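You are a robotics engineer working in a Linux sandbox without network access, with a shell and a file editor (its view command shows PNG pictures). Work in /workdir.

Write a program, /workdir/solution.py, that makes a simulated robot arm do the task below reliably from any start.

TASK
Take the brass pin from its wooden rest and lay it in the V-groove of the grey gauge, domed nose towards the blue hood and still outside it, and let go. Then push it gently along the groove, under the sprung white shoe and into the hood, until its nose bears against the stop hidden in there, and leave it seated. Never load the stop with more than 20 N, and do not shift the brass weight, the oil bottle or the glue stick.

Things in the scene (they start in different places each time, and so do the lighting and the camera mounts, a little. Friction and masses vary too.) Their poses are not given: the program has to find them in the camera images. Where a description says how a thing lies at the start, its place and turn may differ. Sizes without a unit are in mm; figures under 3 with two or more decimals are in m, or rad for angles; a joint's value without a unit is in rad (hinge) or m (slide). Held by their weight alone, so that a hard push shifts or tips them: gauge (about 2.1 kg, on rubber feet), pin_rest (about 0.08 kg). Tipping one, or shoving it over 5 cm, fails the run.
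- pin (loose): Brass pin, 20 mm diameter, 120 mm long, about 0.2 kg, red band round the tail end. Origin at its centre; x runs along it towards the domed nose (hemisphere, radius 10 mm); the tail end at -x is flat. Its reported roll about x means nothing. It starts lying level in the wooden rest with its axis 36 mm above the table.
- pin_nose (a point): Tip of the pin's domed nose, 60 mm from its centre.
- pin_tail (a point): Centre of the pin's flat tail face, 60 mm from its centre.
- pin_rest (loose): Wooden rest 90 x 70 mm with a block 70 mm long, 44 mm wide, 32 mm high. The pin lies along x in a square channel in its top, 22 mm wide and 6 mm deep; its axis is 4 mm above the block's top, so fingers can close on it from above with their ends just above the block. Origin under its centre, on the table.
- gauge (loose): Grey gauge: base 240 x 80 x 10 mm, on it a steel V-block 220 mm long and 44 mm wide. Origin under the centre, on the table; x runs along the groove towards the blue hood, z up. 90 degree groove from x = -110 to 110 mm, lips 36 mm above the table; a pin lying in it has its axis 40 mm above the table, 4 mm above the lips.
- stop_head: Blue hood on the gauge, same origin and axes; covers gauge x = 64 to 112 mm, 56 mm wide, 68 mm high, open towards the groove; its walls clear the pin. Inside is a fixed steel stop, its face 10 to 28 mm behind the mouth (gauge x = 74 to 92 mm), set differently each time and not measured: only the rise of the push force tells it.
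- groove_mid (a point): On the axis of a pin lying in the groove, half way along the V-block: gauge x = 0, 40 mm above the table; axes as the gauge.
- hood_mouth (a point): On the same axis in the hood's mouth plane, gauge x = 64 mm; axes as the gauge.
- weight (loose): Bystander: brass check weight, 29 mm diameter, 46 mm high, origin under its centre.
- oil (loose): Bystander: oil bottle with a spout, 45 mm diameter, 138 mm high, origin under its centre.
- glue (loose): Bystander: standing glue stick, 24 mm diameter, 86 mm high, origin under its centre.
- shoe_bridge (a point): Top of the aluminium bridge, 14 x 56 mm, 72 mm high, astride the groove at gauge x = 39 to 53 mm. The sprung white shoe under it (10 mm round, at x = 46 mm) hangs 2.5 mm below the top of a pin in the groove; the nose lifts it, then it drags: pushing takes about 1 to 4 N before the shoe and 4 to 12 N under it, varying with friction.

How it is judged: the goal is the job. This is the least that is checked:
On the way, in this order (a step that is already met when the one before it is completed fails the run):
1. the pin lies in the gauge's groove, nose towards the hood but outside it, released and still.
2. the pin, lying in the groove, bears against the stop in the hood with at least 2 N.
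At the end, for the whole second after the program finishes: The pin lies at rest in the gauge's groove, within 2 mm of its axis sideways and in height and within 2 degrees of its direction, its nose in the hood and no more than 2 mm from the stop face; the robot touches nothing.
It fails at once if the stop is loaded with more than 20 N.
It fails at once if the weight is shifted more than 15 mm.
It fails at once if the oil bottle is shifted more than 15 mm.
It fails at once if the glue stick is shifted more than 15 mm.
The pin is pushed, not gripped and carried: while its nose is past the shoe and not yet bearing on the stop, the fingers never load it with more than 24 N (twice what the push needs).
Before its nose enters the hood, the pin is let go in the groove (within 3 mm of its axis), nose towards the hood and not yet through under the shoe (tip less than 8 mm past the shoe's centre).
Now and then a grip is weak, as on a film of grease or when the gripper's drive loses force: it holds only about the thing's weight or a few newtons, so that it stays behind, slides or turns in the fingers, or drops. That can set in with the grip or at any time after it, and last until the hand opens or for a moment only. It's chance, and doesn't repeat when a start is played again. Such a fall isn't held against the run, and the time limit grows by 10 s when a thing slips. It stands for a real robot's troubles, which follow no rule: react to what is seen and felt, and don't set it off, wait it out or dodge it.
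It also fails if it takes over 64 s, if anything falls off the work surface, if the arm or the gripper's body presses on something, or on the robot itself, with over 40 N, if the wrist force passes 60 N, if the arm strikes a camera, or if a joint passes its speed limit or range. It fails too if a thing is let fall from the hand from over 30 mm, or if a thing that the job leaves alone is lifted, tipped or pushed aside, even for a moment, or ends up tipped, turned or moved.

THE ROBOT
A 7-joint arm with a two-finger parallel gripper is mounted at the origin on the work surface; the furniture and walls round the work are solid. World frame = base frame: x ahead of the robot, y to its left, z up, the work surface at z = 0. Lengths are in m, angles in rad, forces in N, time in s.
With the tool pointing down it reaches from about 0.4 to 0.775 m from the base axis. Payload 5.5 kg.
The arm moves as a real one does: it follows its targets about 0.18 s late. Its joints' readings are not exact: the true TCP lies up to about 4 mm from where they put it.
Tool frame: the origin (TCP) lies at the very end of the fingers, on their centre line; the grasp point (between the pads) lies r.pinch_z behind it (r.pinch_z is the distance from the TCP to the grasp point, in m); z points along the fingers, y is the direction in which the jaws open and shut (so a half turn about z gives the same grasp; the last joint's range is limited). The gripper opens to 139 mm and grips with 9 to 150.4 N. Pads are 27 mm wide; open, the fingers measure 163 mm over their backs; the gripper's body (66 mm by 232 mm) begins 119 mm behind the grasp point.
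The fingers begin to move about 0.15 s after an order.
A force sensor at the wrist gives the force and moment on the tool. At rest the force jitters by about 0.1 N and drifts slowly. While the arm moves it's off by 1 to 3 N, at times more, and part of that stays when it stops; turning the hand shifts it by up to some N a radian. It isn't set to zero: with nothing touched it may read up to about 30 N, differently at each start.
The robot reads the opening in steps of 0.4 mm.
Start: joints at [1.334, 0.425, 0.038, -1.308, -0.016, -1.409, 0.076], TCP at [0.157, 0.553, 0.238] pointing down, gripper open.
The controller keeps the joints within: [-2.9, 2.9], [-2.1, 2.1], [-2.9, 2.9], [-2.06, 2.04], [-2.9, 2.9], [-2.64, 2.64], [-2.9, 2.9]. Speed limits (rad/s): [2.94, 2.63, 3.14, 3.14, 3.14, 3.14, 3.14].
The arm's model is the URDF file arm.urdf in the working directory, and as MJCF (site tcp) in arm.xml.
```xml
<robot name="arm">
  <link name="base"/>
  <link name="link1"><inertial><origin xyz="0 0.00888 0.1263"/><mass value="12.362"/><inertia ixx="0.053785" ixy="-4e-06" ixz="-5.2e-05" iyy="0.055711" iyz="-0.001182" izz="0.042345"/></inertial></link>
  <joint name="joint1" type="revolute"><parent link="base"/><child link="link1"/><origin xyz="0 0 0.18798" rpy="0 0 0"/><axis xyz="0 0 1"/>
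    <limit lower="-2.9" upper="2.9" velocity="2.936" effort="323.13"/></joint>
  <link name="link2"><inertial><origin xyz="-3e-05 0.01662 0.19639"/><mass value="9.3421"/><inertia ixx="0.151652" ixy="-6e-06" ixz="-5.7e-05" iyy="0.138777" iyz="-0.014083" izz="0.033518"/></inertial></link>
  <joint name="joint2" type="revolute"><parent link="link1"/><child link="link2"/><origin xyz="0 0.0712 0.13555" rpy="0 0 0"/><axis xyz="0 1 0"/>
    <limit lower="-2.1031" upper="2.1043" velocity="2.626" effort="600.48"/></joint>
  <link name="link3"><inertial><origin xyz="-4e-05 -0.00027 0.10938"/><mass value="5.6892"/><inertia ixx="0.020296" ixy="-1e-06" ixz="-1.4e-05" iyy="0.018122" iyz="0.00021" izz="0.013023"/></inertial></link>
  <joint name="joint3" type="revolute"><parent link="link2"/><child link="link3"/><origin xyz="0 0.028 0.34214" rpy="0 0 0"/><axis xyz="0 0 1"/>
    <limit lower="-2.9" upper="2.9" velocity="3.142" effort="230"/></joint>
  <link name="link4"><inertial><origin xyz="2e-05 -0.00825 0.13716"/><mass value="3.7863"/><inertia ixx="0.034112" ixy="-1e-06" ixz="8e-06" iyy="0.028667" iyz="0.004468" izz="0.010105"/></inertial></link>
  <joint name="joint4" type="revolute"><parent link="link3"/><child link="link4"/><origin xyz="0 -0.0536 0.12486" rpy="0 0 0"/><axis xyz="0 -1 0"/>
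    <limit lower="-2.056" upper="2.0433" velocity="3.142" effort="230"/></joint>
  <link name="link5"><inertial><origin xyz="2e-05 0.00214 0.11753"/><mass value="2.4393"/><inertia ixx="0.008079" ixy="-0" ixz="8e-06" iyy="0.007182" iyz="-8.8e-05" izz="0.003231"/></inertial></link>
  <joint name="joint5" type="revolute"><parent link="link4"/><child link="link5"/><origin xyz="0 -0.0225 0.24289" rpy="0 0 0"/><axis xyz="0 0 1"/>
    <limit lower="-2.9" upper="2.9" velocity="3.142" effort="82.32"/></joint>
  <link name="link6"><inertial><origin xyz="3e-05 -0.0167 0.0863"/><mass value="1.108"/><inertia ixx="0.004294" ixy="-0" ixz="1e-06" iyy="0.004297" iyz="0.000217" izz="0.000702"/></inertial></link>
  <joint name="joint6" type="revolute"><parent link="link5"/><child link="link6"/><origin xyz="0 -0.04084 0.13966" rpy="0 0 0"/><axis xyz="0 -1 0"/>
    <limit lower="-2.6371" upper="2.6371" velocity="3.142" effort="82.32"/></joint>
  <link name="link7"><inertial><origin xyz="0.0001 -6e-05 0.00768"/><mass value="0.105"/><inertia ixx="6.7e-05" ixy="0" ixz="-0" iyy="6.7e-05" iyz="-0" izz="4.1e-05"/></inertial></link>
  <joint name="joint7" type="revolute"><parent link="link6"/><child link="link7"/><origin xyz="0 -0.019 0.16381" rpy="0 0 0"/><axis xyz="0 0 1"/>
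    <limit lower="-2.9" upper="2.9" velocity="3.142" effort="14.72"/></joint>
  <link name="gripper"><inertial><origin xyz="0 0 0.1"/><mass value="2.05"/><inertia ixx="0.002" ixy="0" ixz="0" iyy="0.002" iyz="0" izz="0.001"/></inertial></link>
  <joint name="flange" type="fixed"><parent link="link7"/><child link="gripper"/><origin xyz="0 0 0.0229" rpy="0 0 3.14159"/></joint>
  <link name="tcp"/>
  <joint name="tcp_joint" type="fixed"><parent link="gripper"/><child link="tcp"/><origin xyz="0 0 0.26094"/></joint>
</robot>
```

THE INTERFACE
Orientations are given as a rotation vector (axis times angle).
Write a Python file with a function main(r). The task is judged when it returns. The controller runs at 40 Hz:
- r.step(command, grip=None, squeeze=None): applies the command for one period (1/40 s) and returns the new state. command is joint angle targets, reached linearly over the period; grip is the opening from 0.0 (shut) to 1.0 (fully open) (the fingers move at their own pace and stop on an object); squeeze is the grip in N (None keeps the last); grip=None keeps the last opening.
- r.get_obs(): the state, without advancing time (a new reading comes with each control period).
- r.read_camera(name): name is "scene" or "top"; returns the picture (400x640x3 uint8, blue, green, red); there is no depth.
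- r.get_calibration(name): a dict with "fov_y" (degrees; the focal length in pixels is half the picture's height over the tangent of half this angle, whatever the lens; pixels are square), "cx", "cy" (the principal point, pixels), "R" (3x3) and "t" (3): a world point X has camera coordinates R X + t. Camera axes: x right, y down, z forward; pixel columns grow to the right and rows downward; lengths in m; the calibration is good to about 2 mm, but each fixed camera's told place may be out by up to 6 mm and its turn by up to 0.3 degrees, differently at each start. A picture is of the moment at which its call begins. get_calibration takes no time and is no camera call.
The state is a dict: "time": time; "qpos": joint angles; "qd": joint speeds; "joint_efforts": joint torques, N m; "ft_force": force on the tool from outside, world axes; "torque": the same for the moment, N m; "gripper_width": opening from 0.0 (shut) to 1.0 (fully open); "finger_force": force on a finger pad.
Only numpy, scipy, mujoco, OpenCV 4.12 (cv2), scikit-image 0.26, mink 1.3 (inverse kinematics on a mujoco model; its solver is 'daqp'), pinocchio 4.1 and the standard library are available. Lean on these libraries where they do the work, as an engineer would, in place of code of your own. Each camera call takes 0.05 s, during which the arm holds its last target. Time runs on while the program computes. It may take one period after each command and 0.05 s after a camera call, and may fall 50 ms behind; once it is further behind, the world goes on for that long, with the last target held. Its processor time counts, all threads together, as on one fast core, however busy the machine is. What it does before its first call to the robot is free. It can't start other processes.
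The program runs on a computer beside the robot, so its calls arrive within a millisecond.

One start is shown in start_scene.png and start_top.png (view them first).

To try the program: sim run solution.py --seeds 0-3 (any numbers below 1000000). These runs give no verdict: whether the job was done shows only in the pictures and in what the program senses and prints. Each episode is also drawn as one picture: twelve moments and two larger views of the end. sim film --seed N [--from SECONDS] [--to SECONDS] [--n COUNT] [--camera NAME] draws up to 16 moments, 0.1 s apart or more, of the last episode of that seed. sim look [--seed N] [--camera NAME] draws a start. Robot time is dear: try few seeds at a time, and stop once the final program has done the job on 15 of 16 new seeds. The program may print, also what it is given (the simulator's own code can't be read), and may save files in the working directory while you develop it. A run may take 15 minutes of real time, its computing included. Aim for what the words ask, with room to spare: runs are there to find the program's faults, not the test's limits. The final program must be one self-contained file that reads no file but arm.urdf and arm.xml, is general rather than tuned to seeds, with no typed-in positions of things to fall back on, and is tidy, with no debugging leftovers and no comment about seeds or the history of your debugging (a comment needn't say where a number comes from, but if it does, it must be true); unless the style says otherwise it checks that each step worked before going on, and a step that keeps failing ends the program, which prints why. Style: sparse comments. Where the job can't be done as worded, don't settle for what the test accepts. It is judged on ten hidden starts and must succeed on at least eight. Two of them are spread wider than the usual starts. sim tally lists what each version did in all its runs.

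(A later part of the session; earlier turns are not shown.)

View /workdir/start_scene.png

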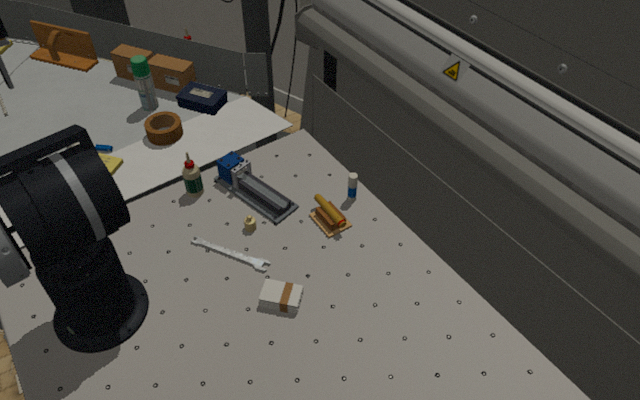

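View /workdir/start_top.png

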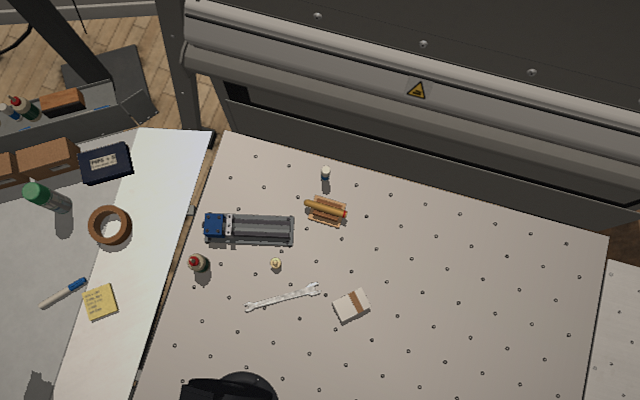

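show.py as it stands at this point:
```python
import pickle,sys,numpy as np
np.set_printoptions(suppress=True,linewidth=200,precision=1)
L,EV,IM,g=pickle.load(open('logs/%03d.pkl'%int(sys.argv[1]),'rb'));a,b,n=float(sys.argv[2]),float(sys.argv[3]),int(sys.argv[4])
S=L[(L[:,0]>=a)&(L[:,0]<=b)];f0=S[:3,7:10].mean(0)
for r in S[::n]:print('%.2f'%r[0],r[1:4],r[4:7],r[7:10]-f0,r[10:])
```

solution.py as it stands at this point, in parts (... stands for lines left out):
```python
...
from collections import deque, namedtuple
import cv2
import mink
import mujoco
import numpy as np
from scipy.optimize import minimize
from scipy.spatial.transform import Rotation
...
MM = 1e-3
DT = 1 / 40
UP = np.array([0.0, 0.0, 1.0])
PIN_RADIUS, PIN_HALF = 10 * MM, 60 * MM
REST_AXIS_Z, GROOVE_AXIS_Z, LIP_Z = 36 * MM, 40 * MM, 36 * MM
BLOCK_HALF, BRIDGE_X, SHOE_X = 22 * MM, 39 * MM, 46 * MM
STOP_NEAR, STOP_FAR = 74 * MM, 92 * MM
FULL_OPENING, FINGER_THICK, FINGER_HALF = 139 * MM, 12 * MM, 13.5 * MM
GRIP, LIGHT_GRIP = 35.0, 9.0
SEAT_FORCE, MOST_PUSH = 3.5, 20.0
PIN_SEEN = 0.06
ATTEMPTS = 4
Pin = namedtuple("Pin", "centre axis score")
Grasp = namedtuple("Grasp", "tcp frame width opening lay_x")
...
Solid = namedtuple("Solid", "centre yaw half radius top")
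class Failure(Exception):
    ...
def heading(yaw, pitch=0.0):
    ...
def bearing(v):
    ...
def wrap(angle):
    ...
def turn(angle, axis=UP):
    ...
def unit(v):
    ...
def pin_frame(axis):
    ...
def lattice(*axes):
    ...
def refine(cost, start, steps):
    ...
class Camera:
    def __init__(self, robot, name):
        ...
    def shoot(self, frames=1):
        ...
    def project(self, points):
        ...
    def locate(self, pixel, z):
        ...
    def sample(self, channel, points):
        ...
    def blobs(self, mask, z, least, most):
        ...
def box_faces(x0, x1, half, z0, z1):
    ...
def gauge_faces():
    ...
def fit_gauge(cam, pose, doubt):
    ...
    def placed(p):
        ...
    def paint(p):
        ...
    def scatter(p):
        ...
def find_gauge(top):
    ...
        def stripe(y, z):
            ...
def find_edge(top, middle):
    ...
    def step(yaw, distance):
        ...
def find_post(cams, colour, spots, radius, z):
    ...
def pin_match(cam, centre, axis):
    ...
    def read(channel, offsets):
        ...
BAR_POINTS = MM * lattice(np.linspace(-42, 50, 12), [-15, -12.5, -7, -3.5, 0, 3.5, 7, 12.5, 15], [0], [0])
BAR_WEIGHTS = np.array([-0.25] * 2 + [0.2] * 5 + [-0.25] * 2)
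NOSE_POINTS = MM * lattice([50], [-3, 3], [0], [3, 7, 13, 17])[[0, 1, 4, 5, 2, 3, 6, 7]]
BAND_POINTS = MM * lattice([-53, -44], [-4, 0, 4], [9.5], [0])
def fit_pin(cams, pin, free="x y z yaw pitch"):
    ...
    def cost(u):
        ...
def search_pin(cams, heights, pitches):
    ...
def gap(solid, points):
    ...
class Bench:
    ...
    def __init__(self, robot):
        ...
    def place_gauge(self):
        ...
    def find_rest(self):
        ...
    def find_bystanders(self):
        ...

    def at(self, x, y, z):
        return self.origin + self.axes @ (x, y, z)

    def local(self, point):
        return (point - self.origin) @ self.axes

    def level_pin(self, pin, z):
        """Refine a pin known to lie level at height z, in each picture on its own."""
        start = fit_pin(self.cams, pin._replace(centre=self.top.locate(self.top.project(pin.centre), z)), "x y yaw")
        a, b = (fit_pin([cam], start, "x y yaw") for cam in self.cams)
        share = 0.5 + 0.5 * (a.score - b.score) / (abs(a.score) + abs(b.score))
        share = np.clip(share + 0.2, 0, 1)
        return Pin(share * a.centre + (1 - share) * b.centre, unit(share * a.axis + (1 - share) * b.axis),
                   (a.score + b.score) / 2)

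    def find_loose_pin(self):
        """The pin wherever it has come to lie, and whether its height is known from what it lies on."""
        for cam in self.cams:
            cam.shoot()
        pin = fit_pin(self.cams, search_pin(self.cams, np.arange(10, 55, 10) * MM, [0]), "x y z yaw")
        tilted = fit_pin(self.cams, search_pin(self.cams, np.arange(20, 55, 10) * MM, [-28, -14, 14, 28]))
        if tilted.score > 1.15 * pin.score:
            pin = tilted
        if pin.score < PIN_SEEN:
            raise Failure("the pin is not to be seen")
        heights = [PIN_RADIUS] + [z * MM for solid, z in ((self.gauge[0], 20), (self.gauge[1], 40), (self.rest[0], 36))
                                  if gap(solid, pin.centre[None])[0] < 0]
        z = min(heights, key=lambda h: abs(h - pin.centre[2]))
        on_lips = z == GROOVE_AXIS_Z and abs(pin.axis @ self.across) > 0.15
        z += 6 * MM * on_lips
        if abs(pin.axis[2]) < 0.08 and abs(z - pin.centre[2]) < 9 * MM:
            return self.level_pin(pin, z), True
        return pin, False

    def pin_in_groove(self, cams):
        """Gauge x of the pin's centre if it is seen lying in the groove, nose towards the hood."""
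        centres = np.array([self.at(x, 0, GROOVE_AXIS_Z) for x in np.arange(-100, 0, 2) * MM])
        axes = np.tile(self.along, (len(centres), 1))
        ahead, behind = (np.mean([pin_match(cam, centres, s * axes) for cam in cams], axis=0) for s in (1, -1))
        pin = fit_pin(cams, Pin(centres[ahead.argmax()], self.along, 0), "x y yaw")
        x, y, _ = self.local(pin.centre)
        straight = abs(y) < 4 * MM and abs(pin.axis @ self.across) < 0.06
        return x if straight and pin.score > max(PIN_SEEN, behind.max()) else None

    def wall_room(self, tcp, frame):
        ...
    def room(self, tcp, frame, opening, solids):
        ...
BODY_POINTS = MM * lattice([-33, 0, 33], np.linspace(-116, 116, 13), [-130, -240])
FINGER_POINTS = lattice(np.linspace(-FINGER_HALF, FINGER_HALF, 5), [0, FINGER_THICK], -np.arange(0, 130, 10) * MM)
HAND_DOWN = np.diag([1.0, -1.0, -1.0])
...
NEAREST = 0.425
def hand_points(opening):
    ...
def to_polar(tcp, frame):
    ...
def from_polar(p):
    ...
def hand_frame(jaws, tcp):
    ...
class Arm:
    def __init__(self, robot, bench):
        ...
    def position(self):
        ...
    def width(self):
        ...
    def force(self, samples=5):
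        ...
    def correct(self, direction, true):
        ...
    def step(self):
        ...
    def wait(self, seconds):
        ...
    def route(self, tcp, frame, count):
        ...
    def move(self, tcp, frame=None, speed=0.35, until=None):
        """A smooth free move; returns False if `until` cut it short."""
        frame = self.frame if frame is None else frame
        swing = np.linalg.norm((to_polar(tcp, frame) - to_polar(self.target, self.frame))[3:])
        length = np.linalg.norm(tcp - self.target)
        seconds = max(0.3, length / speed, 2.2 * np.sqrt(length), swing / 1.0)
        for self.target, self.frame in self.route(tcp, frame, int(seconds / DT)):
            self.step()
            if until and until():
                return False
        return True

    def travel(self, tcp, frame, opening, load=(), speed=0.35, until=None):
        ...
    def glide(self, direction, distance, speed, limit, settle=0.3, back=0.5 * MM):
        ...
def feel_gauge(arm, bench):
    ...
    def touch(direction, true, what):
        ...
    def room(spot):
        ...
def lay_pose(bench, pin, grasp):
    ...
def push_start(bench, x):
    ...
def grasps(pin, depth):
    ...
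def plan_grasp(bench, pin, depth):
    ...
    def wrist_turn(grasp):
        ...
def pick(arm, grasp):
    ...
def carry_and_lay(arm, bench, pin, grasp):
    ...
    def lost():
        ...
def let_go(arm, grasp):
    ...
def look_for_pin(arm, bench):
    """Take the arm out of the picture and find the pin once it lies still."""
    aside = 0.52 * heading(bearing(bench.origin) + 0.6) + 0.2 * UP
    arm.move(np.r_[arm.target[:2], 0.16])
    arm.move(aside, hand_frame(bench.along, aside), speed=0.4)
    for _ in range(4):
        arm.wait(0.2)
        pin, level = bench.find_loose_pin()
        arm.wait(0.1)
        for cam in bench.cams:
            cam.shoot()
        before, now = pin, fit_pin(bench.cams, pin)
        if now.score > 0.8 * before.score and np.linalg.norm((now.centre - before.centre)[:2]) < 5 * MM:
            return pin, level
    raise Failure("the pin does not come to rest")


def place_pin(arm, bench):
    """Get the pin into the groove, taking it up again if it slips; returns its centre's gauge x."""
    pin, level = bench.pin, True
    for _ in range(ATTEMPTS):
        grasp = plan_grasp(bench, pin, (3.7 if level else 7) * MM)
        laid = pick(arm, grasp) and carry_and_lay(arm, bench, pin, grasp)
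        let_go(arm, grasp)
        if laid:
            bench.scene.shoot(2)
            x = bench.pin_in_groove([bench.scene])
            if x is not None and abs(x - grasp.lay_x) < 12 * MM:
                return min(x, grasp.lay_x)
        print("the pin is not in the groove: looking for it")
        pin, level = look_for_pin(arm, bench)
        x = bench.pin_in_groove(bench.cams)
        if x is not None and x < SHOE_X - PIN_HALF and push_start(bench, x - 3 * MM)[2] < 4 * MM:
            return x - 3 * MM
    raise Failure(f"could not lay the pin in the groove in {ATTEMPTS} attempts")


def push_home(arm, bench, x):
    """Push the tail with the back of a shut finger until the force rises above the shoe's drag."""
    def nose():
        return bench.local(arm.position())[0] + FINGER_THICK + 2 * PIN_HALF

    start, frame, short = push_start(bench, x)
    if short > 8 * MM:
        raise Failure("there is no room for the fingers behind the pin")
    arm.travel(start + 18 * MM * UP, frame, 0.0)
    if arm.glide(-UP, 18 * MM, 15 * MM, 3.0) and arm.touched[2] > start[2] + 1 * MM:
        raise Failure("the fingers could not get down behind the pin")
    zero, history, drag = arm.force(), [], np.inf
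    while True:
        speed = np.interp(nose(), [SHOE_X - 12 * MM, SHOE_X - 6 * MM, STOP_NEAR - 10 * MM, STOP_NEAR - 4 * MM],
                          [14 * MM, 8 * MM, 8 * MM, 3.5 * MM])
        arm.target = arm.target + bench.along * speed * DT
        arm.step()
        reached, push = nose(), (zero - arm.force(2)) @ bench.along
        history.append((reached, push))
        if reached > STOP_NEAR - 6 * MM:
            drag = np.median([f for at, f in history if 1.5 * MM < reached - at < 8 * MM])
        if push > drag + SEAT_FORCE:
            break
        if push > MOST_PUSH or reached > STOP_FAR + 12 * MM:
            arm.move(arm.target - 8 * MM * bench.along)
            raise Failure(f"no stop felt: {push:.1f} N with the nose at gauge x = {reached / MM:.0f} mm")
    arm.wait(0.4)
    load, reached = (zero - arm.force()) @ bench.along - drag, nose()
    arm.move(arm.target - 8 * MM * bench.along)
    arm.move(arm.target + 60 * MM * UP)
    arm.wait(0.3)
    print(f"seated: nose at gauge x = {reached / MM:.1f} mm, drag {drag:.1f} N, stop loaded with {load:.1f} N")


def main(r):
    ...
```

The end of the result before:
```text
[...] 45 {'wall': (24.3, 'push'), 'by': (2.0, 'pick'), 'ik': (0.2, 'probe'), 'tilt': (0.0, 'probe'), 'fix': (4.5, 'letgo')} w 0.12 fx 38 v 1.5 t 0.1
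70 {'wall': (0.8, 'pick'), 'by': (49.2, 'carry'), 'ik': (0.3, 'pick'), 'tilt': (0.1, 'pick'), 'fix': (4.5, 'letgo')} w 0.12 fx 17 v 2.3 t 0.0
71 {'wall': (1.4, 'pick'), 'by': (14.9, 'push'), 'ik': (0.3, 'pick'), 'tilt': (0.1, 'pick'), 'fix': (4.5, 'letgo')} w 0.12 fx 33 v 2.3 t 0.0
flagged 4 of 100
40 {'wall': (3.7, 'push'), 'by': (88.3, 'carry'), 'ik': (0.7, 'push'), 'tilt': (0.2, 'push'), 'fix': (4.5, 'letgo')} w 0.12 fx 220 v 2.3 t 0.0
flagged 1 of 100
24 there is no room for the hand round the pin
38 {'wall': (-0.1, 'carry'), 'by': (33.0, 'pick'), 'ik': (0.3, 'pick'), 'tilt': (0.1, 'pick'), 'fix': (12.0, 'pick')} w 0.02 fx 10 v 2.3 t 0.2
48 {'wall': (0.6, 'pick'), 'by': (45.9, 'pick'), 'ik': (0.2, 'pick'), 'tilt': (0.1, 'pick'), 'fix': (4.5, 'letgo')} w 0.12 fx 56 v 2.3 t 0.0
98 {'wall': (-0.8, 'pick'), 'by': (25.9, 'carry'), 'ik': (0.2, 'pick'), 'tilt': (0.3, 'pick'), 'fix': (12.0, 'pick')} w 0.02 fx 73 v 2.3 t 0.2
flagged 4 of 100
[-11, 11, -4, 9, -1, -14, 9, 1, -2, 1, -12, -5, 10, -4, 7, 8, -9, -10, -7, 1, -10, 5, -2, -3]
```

```bash
cd /workdir; python - <<'E'
s=open('solution.py').read()
def rep(a,b):
    global s
    assert a in s,a
    s=s.replace(a,b)
def between(a,b,new):
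    global s
    i=s.index(a);j=s.index(b,i);s=s[:i]+new+s[j:]
rep("swing = np.linalg.norm((to_polar(tcp, frame) - to_polar(self.target, self.frame))[3:])","swing = np.linalg.norm((to_polar(tcp, frame) - to_polar(self.target, self.frame))[3:] * (1, 3, 3, 3))")
rep("2.2 * np.sqrt(length), swing / 1.0)","2.2 * np.sqrt(length), swing)")
between("    def level_pin","    def pin_in_groove",'''    def level_pin(self, pin, z):
        """Refine a pin known to lie level at height z, in each picture on its own."""
        start = fit_pin(self.cams, pin._replace(centre=self.top.locate(self.top.project(pin.centre), z)), "x y yaw")
        centres, axes, scores = map(np.array, zip(*(fit_pin([cam], start, "x y yaw") for cam in self.cams)))
        weights = np.maximum(scores - 0.05, 1e-6) * (3, 1)
        return Pin(weights @ centres / weights.sum(), unit(weights @ axes), scores.mean())

    def find_loose_pin(self):
        """The pin wherever it has come to lie, and whether its height is known from what it lies on."""
        pin = fit_pin(self.cams, search_pin(self.cams, np.arange(10, 55, 10) * MM, [0]), "x y z yaw")
        tilted = fit_pin(self.cams, search_pin(self.cams, np.arange(20, 55, 10) * MM, [-28, -14, 14, 28]))
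        if tilted.score > 1.1 * pin.score:
            pin = tilted
        askew = abs(pin.axis @ self.across) > 0.15
        beds = ((self.gauge[0], 20 * MM), (self.rest[0], REST_AXIS_Z),
                (self.gauge[1], LIP_Z + PIN_RADIUS if askew else GROOVE_AXIS_Z))
        pixel = self.top.project(pin.centre)
        z = max([PIN_RADIUS] + [z for solid, z in beds if gap(solid, self.top.locate(pixel, z)[None])[0] < 0])
        in_both = min(pin_match(cam, pin.centre[None], pin.axis[None])[0] for cam in self.cams) > PIN_SEEN
        if in_both and (abs(pin.axis[2]) > 0.08 or abs(z - pin.centre[2]) > 9 * MM):
            return pin, False
        return self.level_pin(pin, z), True

''')
between("    for _ in range(4):\n        arm.wait(0.2)","def place_pin",'''    last = None
    for _ in range(6):
        arm.wait(0.2)
        for cam in bench.cams:
            cam.shoot()
        pin, level = bench.find_loose_pin()
        if pin.score > PIN_SEEN and last and np.linalg.norm((pin.centre - last.centre)[:2]) < 3 * MM:
            return pin, level
        last = pin
    raise Failure("the pin is not to be seen lying still")


''')
rep('''        if push > drag + SEAT_FORCE:
            break
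''','''        if push > drag + SEAT_FORCE:
            arm.wait(0.4)
            load = (zero - arm.force()) @ bench.along - drag
            if load > SEAT_FORCE:
                break
''')
rep('''    arm.wait(0.4)
    load, reached = (zero - arm.force()) @ bench.along - drag, nose()
''','')
open('solution.py','w').write(s)
E
cat > seat.py <<'E'

_push=push_home
def push_home(arm,bench,x):
    _push(arm,bench,x);L=np.array(LOG);seat=L[-70:,4].max()
    arm.move(arm.target-40*MM*UP);arm.move(arm.target-20*MM*UP);arm.glide(bench.along,12*MM,4*MM,1.0,back=3*MM);arm.wait(.2)
    print('  retouch: tail is %.2f mm from where it was seated'%(bench.local(arm.touched)[0]*1e3-seat))
E
export OMP_NUM_THREADS=1; python dry.py 0.3 0 80 > d0.txt & python dry.py 0 1 80 > d2.txt; wait; cat d0.txt d2.txt
(cat solution.py shim.py inj.py seat.py; echo "LO,HI=0.3,2.5") > dev.py; sim run dev.py --seeds 211-212;  (cat solution.py shim.py inj.py; echo "LO,HI=0.8,2.4") > dev.py; sim run dev.py --seeds 220-225
```

```text
flagged 0 of 80
24 there is no room for the hand round the pin
flagged 1 of 80
seed 211: ran (49.37 s, 0.67 s of it while the program computed)
  peaks (forces smoothed over 0.04 s; joint_speed as a share of its limit): {'wrist_N': 18.48, 'joint_speed': 0.5}
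  printed:
      0.5-11.1 feel_gauge [-3.8 -5.9  1.6]
      11.1-11.1 plan_grasp w 120 tilt 0 wall 9
      11.1-16.2 pick (True, 119.2)
      inject at 1.19
      16.2-17.9 carry_and_lay (False, array([-57.1, -14.1,  88.1]), array([ 15. , -39.9,  29. ]), array([-0.2,  0.2,  0.1]), 114.2)
    the pin is not in the groove: looking for it
      18.8-21.3 look_for_pin (array([-118.6,  -58.8,   10. ]), array([ 93.8, -34.6,   0. ]), np.float64(0.18), True)
      21.3-21.3 pin_in_groove None
      21.3-21.4 plan_grasp w 120 tilt 15 wall 114
      21.4-26.1 pick (True, 119.2)
      26.1-30.5 carry_and_lay (True, array([-40.8,   0.9,  38.1]), array([-40.8,   0.9,  38.1]), array([-0.1, -2.3,  1. ]), 119.2)
      31.5-31.5 pin_in_groove -0.037276398174328165
    seated: nose at gauge x = 80.4 mm, drag 2.9 N, stop loaded with 6.0 N
      31.5-44.9 push_home None
      retouch: tail is -0.32 mm from where it was seated
      log 17
seed 212: ran (50.52 s, 0.72 s of it while the program computed)
  peaks (forces smoothed over 0.04 s; joint_speed as a share of its limit): {'wrist_N': 13.31, 'joint_speed': 0.54}
  printed:
      0.5-12.0 feel_gauge [-0.7 -4.2  2.1]
      12.0-12.0 plan_grasp w 120 tilt 0 wall 89
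      12.0-17.1 pick (True, 119.2)
      inject at 1.54
      17.1-19.2 carry_and_lay (False, array([-47.9,   8.2,  85.6]), array([15. , 34.1, 29. ]), array([0.1, 0. , 0.6]), 114.2)
    the pin is not in the groove: looking for it
      20.1-22.7 look_for_pin (array([-68.6, 105. ,  10. ]), array([ 94.2, -33.5,   0. ]), np.float64(0.18), True)
      22.7-22.7 pin_in_groove None
      22.7-22.8 plan_grasp w 120 tilt 0 wall 117
      22.8-27.9 pick (True, 119.2)
      27.9-32.1 carry_and_lay (True, array([-41. ,  -0.2,  37.3]), array([-41. ,  -0.2,  37.3]), array([ 0.3, -0.5,  3.2]), 119.2)
      33.1-33.1 pin_in_groove -0.040169440646863744
    seated: nose at gauge x = 78.0 mm, drag 3.3 N, stop loaded with 5.5 N
      33.1-46.2 push_home None
      retouch: tail is -0.38 mm from where it was seated
      log 18
seed 211 drawn, picture: /workdir/pics/film_45_211.png
seed 212 drawn, picture: /workdir/pics/film_45_212.png
2 run
seed 220: ran (47.89 s, 0.62 s of it while the program computed)
  peaks (forces smoothed over 0.04 s; joint_speed as a share of its limit): {'wrist_N': 17.53, 'joint_speed': 0.59}
  printed:
      0.5-11.8 feel_gauge [5.6 0.8 1.8]
      11.8-11.8 plan_grasp w 120 tilt 0 wall 1
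      11.8-17.4 pick (True, 119.2)
      inject at 2.14
      17.4-20.1 carry_and_lay (False, array([-80. ,  -0.8,  87.5]), array([ 15. , -29.9,  29. ]), array([-0. ,  0.2,  0. ]), 114.2)
    the pin is not in the groove: looking for it
      21.1-23.5 look_for_pin (array([-141.9,    7.8,   27.7]), array([ 90.9, -28.8,  30.2]), np.float64(0.21), False)
      23.5-23.5 pin_in_groove None
      23.5-23.6 plan_grasp w 20 tilt 18 wall 4
      23.6-28.7 pick (True, 19.5)
      28.7-32.6 carry_and_lay (True, array([-29. ,  -0.1,  36.1]), array([-29. ,  -0.1,  36.1]), array([1.6, 0.6, 9.4]), 19.5)
      33.6-33.6 pin_in_groove -0.02696870509986894
    seated: nose at gauge x = 80.6 mm, drag 3.0 N, stop loaded with 6.7 N
      33.6-46.6 push_home None
      log 21
seed 221: ran (39.0 s, 0.72 s of it while the program computed)
  peaks (forces smoothed over 0.04 s; joint_speed as a share of its limit): {'wrist_N': 15.6, 'joint_speed': 0.58}
  printed:
      0.5-11.9 feel_gauge [6.1 0.8 2. ]
      11.9-11.9 plan_grasp w 120 tilt 0 wall 51
      11.9-17.2 pick (True, 119.2)
      inject at 2.14
      17.2-19.9 carry_and_lay (False, array([-41.3,   1.1,  65.6]), array([ 15.1, -29.3,  29. ]), array([ 0.1, -0.2, -0.1]), 114.2)
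    the pin is not in the groove: looking for it
      20.8-23.6 look_for_pin (array([-38.3,   0.3,  40. ]), array([100. ,  -1.1,   0. ]), np.float64(0.24), True)
      23.6-23.6 pin_in_groove -0.03835054208000353
    seated: nose at gauge x = 80.3 mm, drag 2.7 N, stop loaded with 6.0 N
      23.6-37.7 push_home None
      log 19
seed 222: ran (51.18 s, 0.62 s of it while the program computed)
  peaks (forces smoothed over 0.04 s; joint_speed as a share of its limit): {'wrist_N': 19.95, 'joint_speed': 0.63}
  printed:
      0.5-11.3 feel_gauge [ 2.2 -1.4  2.1]
      11.3-11.3 plan_grasp w 120 tilt 0 wall 82
    the grip is weak: gripping again
      11.3-18.0 pick (True, 119.2)
      inject at 1.35
      18.0-19.9 carry_and_lay (False, array([-79.4,  35.9,  86.4]), array([15. , 37.3, 29. ]), array([ 0.1,  0.2, -0.2]), 114.2)
    the pin is not in the groove: looking for it
      20.8-23.4 look_for_pin (array([-131. ,  102.5,   21.7]), array([ 63.2, -73.6, -24.1]), np.float64(0.18), False)
      23.4-23.4 pin_in_groove None
      23.4-23.4 plan_grasp w 20 tilt 14 wall 3
      23.4-28.8 pick (True, 19.5)
      28.8-32.8 carry_and_lay (True, array([-29.2,  -0.9,  38.1]), array([-29.2,  -0.9,  38.1]), array([0.8, 0.6, 8. ]), 19.5)
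      33.8-33.8 pin_in_groove -0.02934422104491729
    seated: nose at gauge x = 90.9 mm, drag 4.0 N, stop loaded with 5.4 N
      33.8-49.9 push_home None
      log 22
seed 223: ran (37.73 s, 0.33 s of it while the program computed)
  peaks (forces smoothed over 0.04 s; joint_speed as a share of its limit): {'wrist_N': 32.68, 'joint_speed': 0.51}
  printed:
      0.5-11.7 feel_gauge [ 3.  -0.5  1.9]
      11.7-11.7 plan_grasp w 120 tilt 0 wall 96
      11.7-16.8 pick (True, 119.2)
      inject at 2.25
      16.8-20.4 carry_and_lay (True, array([-41.4,   0.9,  44.2]), array([-41.4,   0.9,  44.2]), array([-0.5, -2. ,  1.2]), 115.3)
      21.4-21.4 pin_in_groove -0.03642161559499722
    seated: nose at gauge x = 87.1 mm, drag 3.0 N, stop loaded with 5.7 N
      21.4-36.4 push_home None
      log 20
seed 224: ran (45.56 s, 1.76 s of it while the program computed)
  peaks (forces smoothed over 0.04 s; joint_speed as a share of its limit): {'wrist_N': 43.27, 'joint_speed': 0.46}
  printed:
      0.5-11.9 feel_gauge [-6.7  3.2  2.2]
      11.9-11.9 plan_grasp w 120 tilt 5 wall 4
      11.9-17.2 pick (True, 119.2)
      inject at 1.21
      17.2-19.0 carry_and_lay (False, array([-180.3,   11.8,  107.3]), array([15. , 28.2, 29. ]), array([ 0.3,  0.2, -0.1]), 114.2)
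    the pin is not in the groove: looking for it
      19.9-22.6 look_for_pin (array([-334.8,  -46.8,   10. ]), array([ 97.2, -23.4,   0. ]), np.float64(0.23), True)
      22.6-22.6 pin_in_groove None
      22.6-22.6 plan_grasp w 120 tilt 20 wall 2
      22.6-25.5 pick (False, 136.9)
    the pin is not in the groove: looking for it
      26.4-29.8 look_for_pin (array([-334.8,  -46.6,   10. ]), array([ 97.3, -23.1,   0. ]), np.float64(0.23), True)
      29.8-29.8 pin_in_groove None
      29.8-29.8 plan_grasp w 120 tilt 20 wall 2
      29.8-32.8 pick (False, 136.9)
    the pin is not in the groove: looking for it
      33.7-37.0 look_for_pin (array([-334.9,  -46.7,   10. ]), array([ 97.3, -23.2,   0. ]), np.float64(0.23), True)
      37.0-37.0 pin_in_groove None
      37.0-37.0 plan_grasp w 120 tilt 20 wall 2
      37.0-40.0 pick (False, 136.9)
    the pin is not in the groove: looking for it
      40.9-44.3 look_for_pin (array([-334.8,  -46.7,   10. ]), array([ 97.3, -22.9,   0. ]), np.float64(0.23), True)
      44.3-44.3 pin_in_groove None
    stopped: could not lay the pin in the groove in 4 attempts
      log 24
seed 225: ran (39.67 s, 0.74 s of it while the program computed)
  peaks (forces smoothed over 0.04 s; joint_speed as a share of its limit): {'wrist_N': 16.24, 'joint_speed': 0.5}
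  printed:
      0.5-11.5 feel_gauge [ 3.6 -1.2  1.6]
      11.5-11.5 plan_grasp w 120 tilt 0 wall 25
      11.5-16.6 pick (True, 119.2)
      inject at 1.75
      16.6-18.9 carry_and_lay (False, array([-41.6,  -0.5,  73.3]), array([ 15. , -31.8,  29. ]), array([0. , 0.2, 0.1]), 114.2)
    the pin is not in the groove: looking for it
      19.8-22.5 look_for_pin (array([-40.7,   0.5,  40. ]), array([100.,   2.,   0.]), np.float64(0.28), True)
      22.5-22.5 pin_in_groove -0.04053419612489739
    seated: nose at gauge x = 86.4 mm, drag 3.0 N, stop loaded with 6.8 N
      22.5-38.4 push_home None
      log 23
seed 220 drawn, picture: /workdir/pics/film_51_220.png
seed 221 drawn, picture: /workdir/pics/film_51_221.png
seed 222 drawn, picture: /workdir/pics/film_51_222.png
seed 223 drawn, picture: /workdir/pics/film_51_223.png
seed 224 drawn, picture: /workdir/pics/film_51_224.png
seed 225 drawn, picture: /workdir/pics/film_51_225.png
6 run
```

```bash
cd /workdir; python show.py 24 24.2 26 2; echo; python show.py 20 18.8 20.6 2; sim tally | tail -8
```

View /workdir/pics/film_51_224.png

```text
24.22 [-309.1  -44.5  107.7] [-252.3  -46.4  113.4] [ 0.6  0.1 -0.4] [137.  136.9   0. ]
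24.27 [-318.8  -43.4  106.5] [-272.5  -45.4  110.9] [-0.6  0.1 -0.2] [137.  136.9   0. ]
24.32 [-325.6  -42.5  105.7] [-289.7  -44.1  108.7] [-0.6  0.6  0.3] [137.  136.9   0. ]
24.37 [-330.1  -41.9  105.2] [-303.8  -42.7  106.9] [-0.7  0.5 -0.4] [137.  136.9   0. ]
24.42 [-332.5  -41.6  104.9] [-314.9  -41.4  105.5] [-0.5  1.   0.6] [137.  136.9   0.3]
24.47 [-333.4  -41.4  104.8] [-323.1  -40.3  104.4] [-0.1  1.2 -0. ] [137.  136.9   0.3]
24.52 [-333.5  -41.4  104.7] [-328.6  -39.6  103.7] [ 0.5  1.5 -0.1] [137.  136.9   0.5]
24.57 [-333.5  -41.4  104.3] [-331.5  -39.4  103.5] [2.  2.6 0.4] [137.  136.9   1. ]
24.62 [-333.5  -41.4  101.9] [-332.4  -39.6  103.5] [4.3 3.8 0.1] [137.  136.9   1.7]
24.67 [-333.5  -41.4   96.5] [-332.3  -39.9  103.5] [ 4.1  6.8 -0.7] [137.  136.9   3.1]
24.72 [-333.5  -41.4   88.1] [-332.4  -40.3  103.3] [ 5.6 14.6  9.2] [137.  136.9   7.2]
24.77 [-333.5  -41.4   77.2] [-332.6  -40.7  101.9] [ 7.3 24.6 24. ] [137.  136.9  12.4]
24.82 [-333.5  -41.4   65. ] [-333.   -40.8   98.4] [ 7.7 29.  29.6] [137.  136.9  14.8]
24.87 [-333.5  -41.4   52.8] [-333.3  -40.9   92.1] [ 8.2 31.9 31.2] [137.  136.9  15.8]
24.92 [-333.5  -41.4   42. ] [-333.5  -40.8   83.1] [ 8.3 31.9 30.8] [137.  136.9  15.7]
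24.97 [-333.5  -41.4   33.5] [-333.5  -40.8   72.2] [ 6.9 28.6 27.4] [137.  136.9  14.4]
25.02 [-333.5  -41.4   28.1] [-333.3  -40.6   60.4] [ 6.2 24.9 21.8] [137.  136.9  11.9]
25.07 [-333.5  -41.4   25.7] [-333.1  -40.4   49. ] [ 4.1 17.5 13.6] [137.  136.9   8.6]
25.12 [-333.5  -41.4   25.3] [-332.9  -40.1   39.2] [ 3.6 12.   9.2] [137.  136.9   5.8]
25.17 [-333.5  -41.4   25.3] [-332.8  -39.9   31.9] [2.9 8.4 4.8] [137.  136.9   4.1]
25.22 [-333.5  -41.4   25.3] [-332.8  -39.8   27.4] [2.5 7.3 4.7] [137.  136.9   3.7]
25.27 [-333.5  -41.4   25.3] [-332.8  -39.8   25.3] [3.5 9.  6.5] [137.  136.9   4.5]
25.32 [-333.5  -41.4   25.3] [-332.8  -39.9   24.8] [ 4.  11.6  8.9] [137.  136.9   5.8]
25.37 [-333.5  -41.4   25.3] [-332.9  -40.    24.7] [ 4.7 13.1 10.8] [137.  136.9   6.6]
25.42 [-333.5  -41.4   25.3] [-332.9  -40.1   24.7] [ 5.  14.  12.2] [137.  136.9   7. ]
25.47 [-333.6  -41.6   24.7] [-332.9  -40.1   24.7] [ 5.  14.6 12.8] [137.  136.9   7.3]
25.52 [-333.6  -41.8   24.1] [-332.9  -40.1   24.7] [ 5.2 15.2 13.3] [137.  136.9   7.6]
25.57 [-333.5  -41.3   25.7] [-332.9  -40.2   24.7] [ 5.7 16.3 13.5] [139.  136.9   8.1]
25.62 [-333.5  -41.3   25.7] [-332.9  -40.2   24.7] [ 5.5 15.9 13.9] [139.  136.9   7.9]
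25.67 [-333.5  -41.3   25.7] [-332.9  -40.1   24.7] [ 4.9 14.9 12.9] [139.  136.9   7.5]
25.72 [-333.5  -41.3   25.7] [-333.2  -40.    24.7] [-2.8 16.7 11.9] [139.  138.4   7.9]
25.77 [-333.5  -41.3   25.7] [-333.4  -39.9   24.7] [-2.5 16.2 11.5] [139.  138.7   7.6]
25.82 [-333.5  -41.3   25.7] [-333.5  -39.9   24.7] [-2.8 16.2 11.6] [139.  138.7   7.6]
25.87 [-333.5  -41.3   25.7] [-333.5  -39.9   24.7] [-2.9 16.1 11.4] [139.  138.7   7.6]
25.92 [-333.5  -41.3   25.7] [-333.5  -39.9   24.7] [-2.9 16.2 11.5] [139.  139.1   7.6]
25.97 [-333.5  -41.3   25.7] [-333.5  -39.9   24.7] [-3.  16.1 11.4] [139.  139.1   7.6]

18.80 [-41.   0.  86.] [-48.    2.9  86.5] [0.2 0.3 0.2] [112.  119.2  35. ]
18.85 [-41.    0.   85.3] [-44.4   1.4  86.5] [-0.2 -0.3 -0.3] [112.  119.2  35. ]
18.90 [-41.    0.   81.9] [-42.4   0.5  86.4] [-0.6  0.5  0.2] [112.  119.2  35. ]
18.95 [-41.    0.   76.2] [-41.5   0.3  86.3] [-0.9  1.1 -0. ] [112.  119.2  35. ]
19.00 [-41.    0.   70.4] [-41.5  -0.1  85.4] [-1.4  1.5  1.8] [112.  119.2  35. ]
19.05 [-41.   0.  67.] [-41.7  -1.   82.8] [-1.7  0.1  1.9] [112.  119.2  35. ]
19.10 [-41.    0.   66.3] [-41.8  -1.1  78.6] [-2.   1.   0.5] [112.  119.2  35. ]
19.15 [-41.    0.   65.7] [-41.6  -0.3  73.7] [-1.7  1.2 -1. ] [112.  119.2  35. ]
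19.20 [-41.    0.   62.5] [-41.3   0.7  69.5] [-1.7  1.7 -2.1] [112.  119.2  35. ]
19.25 [-41.    0.   56.9] [-41.1   1.2  66.6] [-1.7  2.1  1.3] [112. 121.   0.]
19.30 [-41.    0.   50.7] [-41.3   0.7  64.5] [-1.5  1.6  2.6] [112.  122.7   0. ]
19.35 [-41.    0.   46.2] [-41.5  -0.2  61.9] [-1.5  1.3  3.6] [112.  123.5   0. ]
19.40 [-41.    0.   44.4] [-41.7  -0.7  58.2] [-1.6  0.9  3.3] [112.  123.8   0. ]
19.45 [-41.    0.   44.3] [-41.6  -0.5  53.6] [-2.   0.5  2.1] [112.  123.8   0. ]
19.50 [-41.    0.   44.3] [-41.3   0.2  49.2] [-1.6  1.1  1.4] [112.  123.8   0. ]
19.55 [-41.    0.   44.3] [-41.    0.9  46. ] [-1.8  1.4  0.8] [112. 122.   0.]
19.60 [-41.    0.   44.3] [-41.1   1.1  44.4] [-3.4  3.7 21.7] [112.  116.   33.5]
19.65 [-41.    0.   44.3] [-41.2   1.   44.3] [ 0.8  5.7 27.1] [112.  115.7  32.9]
19.70 [-41.    0.   44.3] [-41.3   1.   44.3] [-0.1  7.  29.6] [112.  115.3  34.3]
19.75 [-41.    0.   44.2] [-41.3   0.9  44.3] [ 0.8  7.3 30.5] [112.  115.3  34.7]
19.80 [-41.    0.   43.9] [-41.4   0.9  44.3] [ 0.7  8.1 30.7] [112.  115.3  34.7]
19.85 [-41.    0.   43.6] [-41.4   0.9  44.3] [ 1.   8.6 31. ] [112.  115.3  34.8]
19.90 [-41.    0.   44.8] [-41.4   0.9  44.3] [ 1.4  9.1 32.8] [112.  115.3  35.1]
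19.95 [-41.    0.   44.8] [-41.4   0.9  44.2] [ 1.7  9.1 33.9] [112.  115.3  35.2]
20.00 [-41.    0.   44.8] [-41.4   0.9  44.2] [ 1.6  9.1 33.8] [112.  115.3  35.1]
20.05 [-41.    0.1  44.7] [-41.4   0.9  44.3] [ 1.4  9.2 30.8] [112.  115.3  34.7]
20.10 [-41.    0.3  44.5] [-41.4   0.9  44.3] [ 1.3  9.5 28. ] [112.  115.3  34.3]
20.15 [-41.    0.5  44.3] [-41.4   0.9  44.3] [ 1.1  8.8 27.5] [112.  115.3  34.4]
20.20 [-41.    0.7  44. ] [-41.4   0.9  44.3] [ 0.4  7.1 28. ] [112.  115.3  34.5]
20.25 [-41.    0.9  43.8] [-41.3   0.9  44.3] [ 0.5  7.3 29.7] [112.  115.3  34.8]
20.30 [-41.    1.2  43.6] [-41.4   0.9  44.3] [ 0.7  7.2 32.5] [112.  115.3  35.2]
20.35 [-41.    1.4  43.4] [-41.4   0.9  44.2] [ 1.   7.1 34.8] [112.  115.3  35.6]
20.40 [-41.    0.4  44.4] [-41.3   0.7  43.9] [ 1.8  1.8 22.9] [127.  116.4  13.2]
20.45 [-41.    0.4  44.4] [-41.3   0.6  43.8] [ 2.2  1.7 22.9] [127.  116.4  12.8]
20.50 [-41.    0.4  44.4] [-41.3   0.6  43.8] [ 2.4  1.7 22.7] [127.  116.4  12.7]
20.55 [-41.    0.4  44.4] [-41.3   0.7  43.7] [-1.8  0.8  3. ] [127. 122.   0.]
20.60 [-41.    0.4  44.4] [-41.3   0.7  43.7] [-1.7  1.   2.4] [127.  125.2   0. ]
version 4, e2.py: 1 runs, on seeds 9; peak wrist force 20 N, highest fall 0 mm, largest shift of a thing to be left alone 0 mm
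version 5, dev.py: 1 runs, on seeds 0; peak wrist force 14 N, highest fall 0 mm, largest shift of a thing to be left alone 0 mm
version 6, dev.py: 4 runs, on seeds 0,11,131,163; peak wrist force 32 N, highest fall 0 mm, largest shift of a thing to be left alone 2 mm
version 7, dev.py: 6 runs, on seeds 131,200-204; peak wrist force 17 N, highest fall 0 mm, largest shift of a thing to be left alone 0 mm
version 8, dev.py: 6 runs, on seeds 210-215; peak wrist force 42 N, highest fall 54 mm, largest shift of a thing to be left alone 8 mm
version 9, dev.py: 2 runs, on seeds 211-212; peak wrist force 18 N, highest fall 59 mm, largest shift of a thing to be left alone 7 mm
version 10, dev.py: 6 runs, on seeds 220-225; peak wrist force 43 N, highest fall 54 mm, largest shift of a thing to be left alone 3 mm
The program as it stands hasn't run.
```

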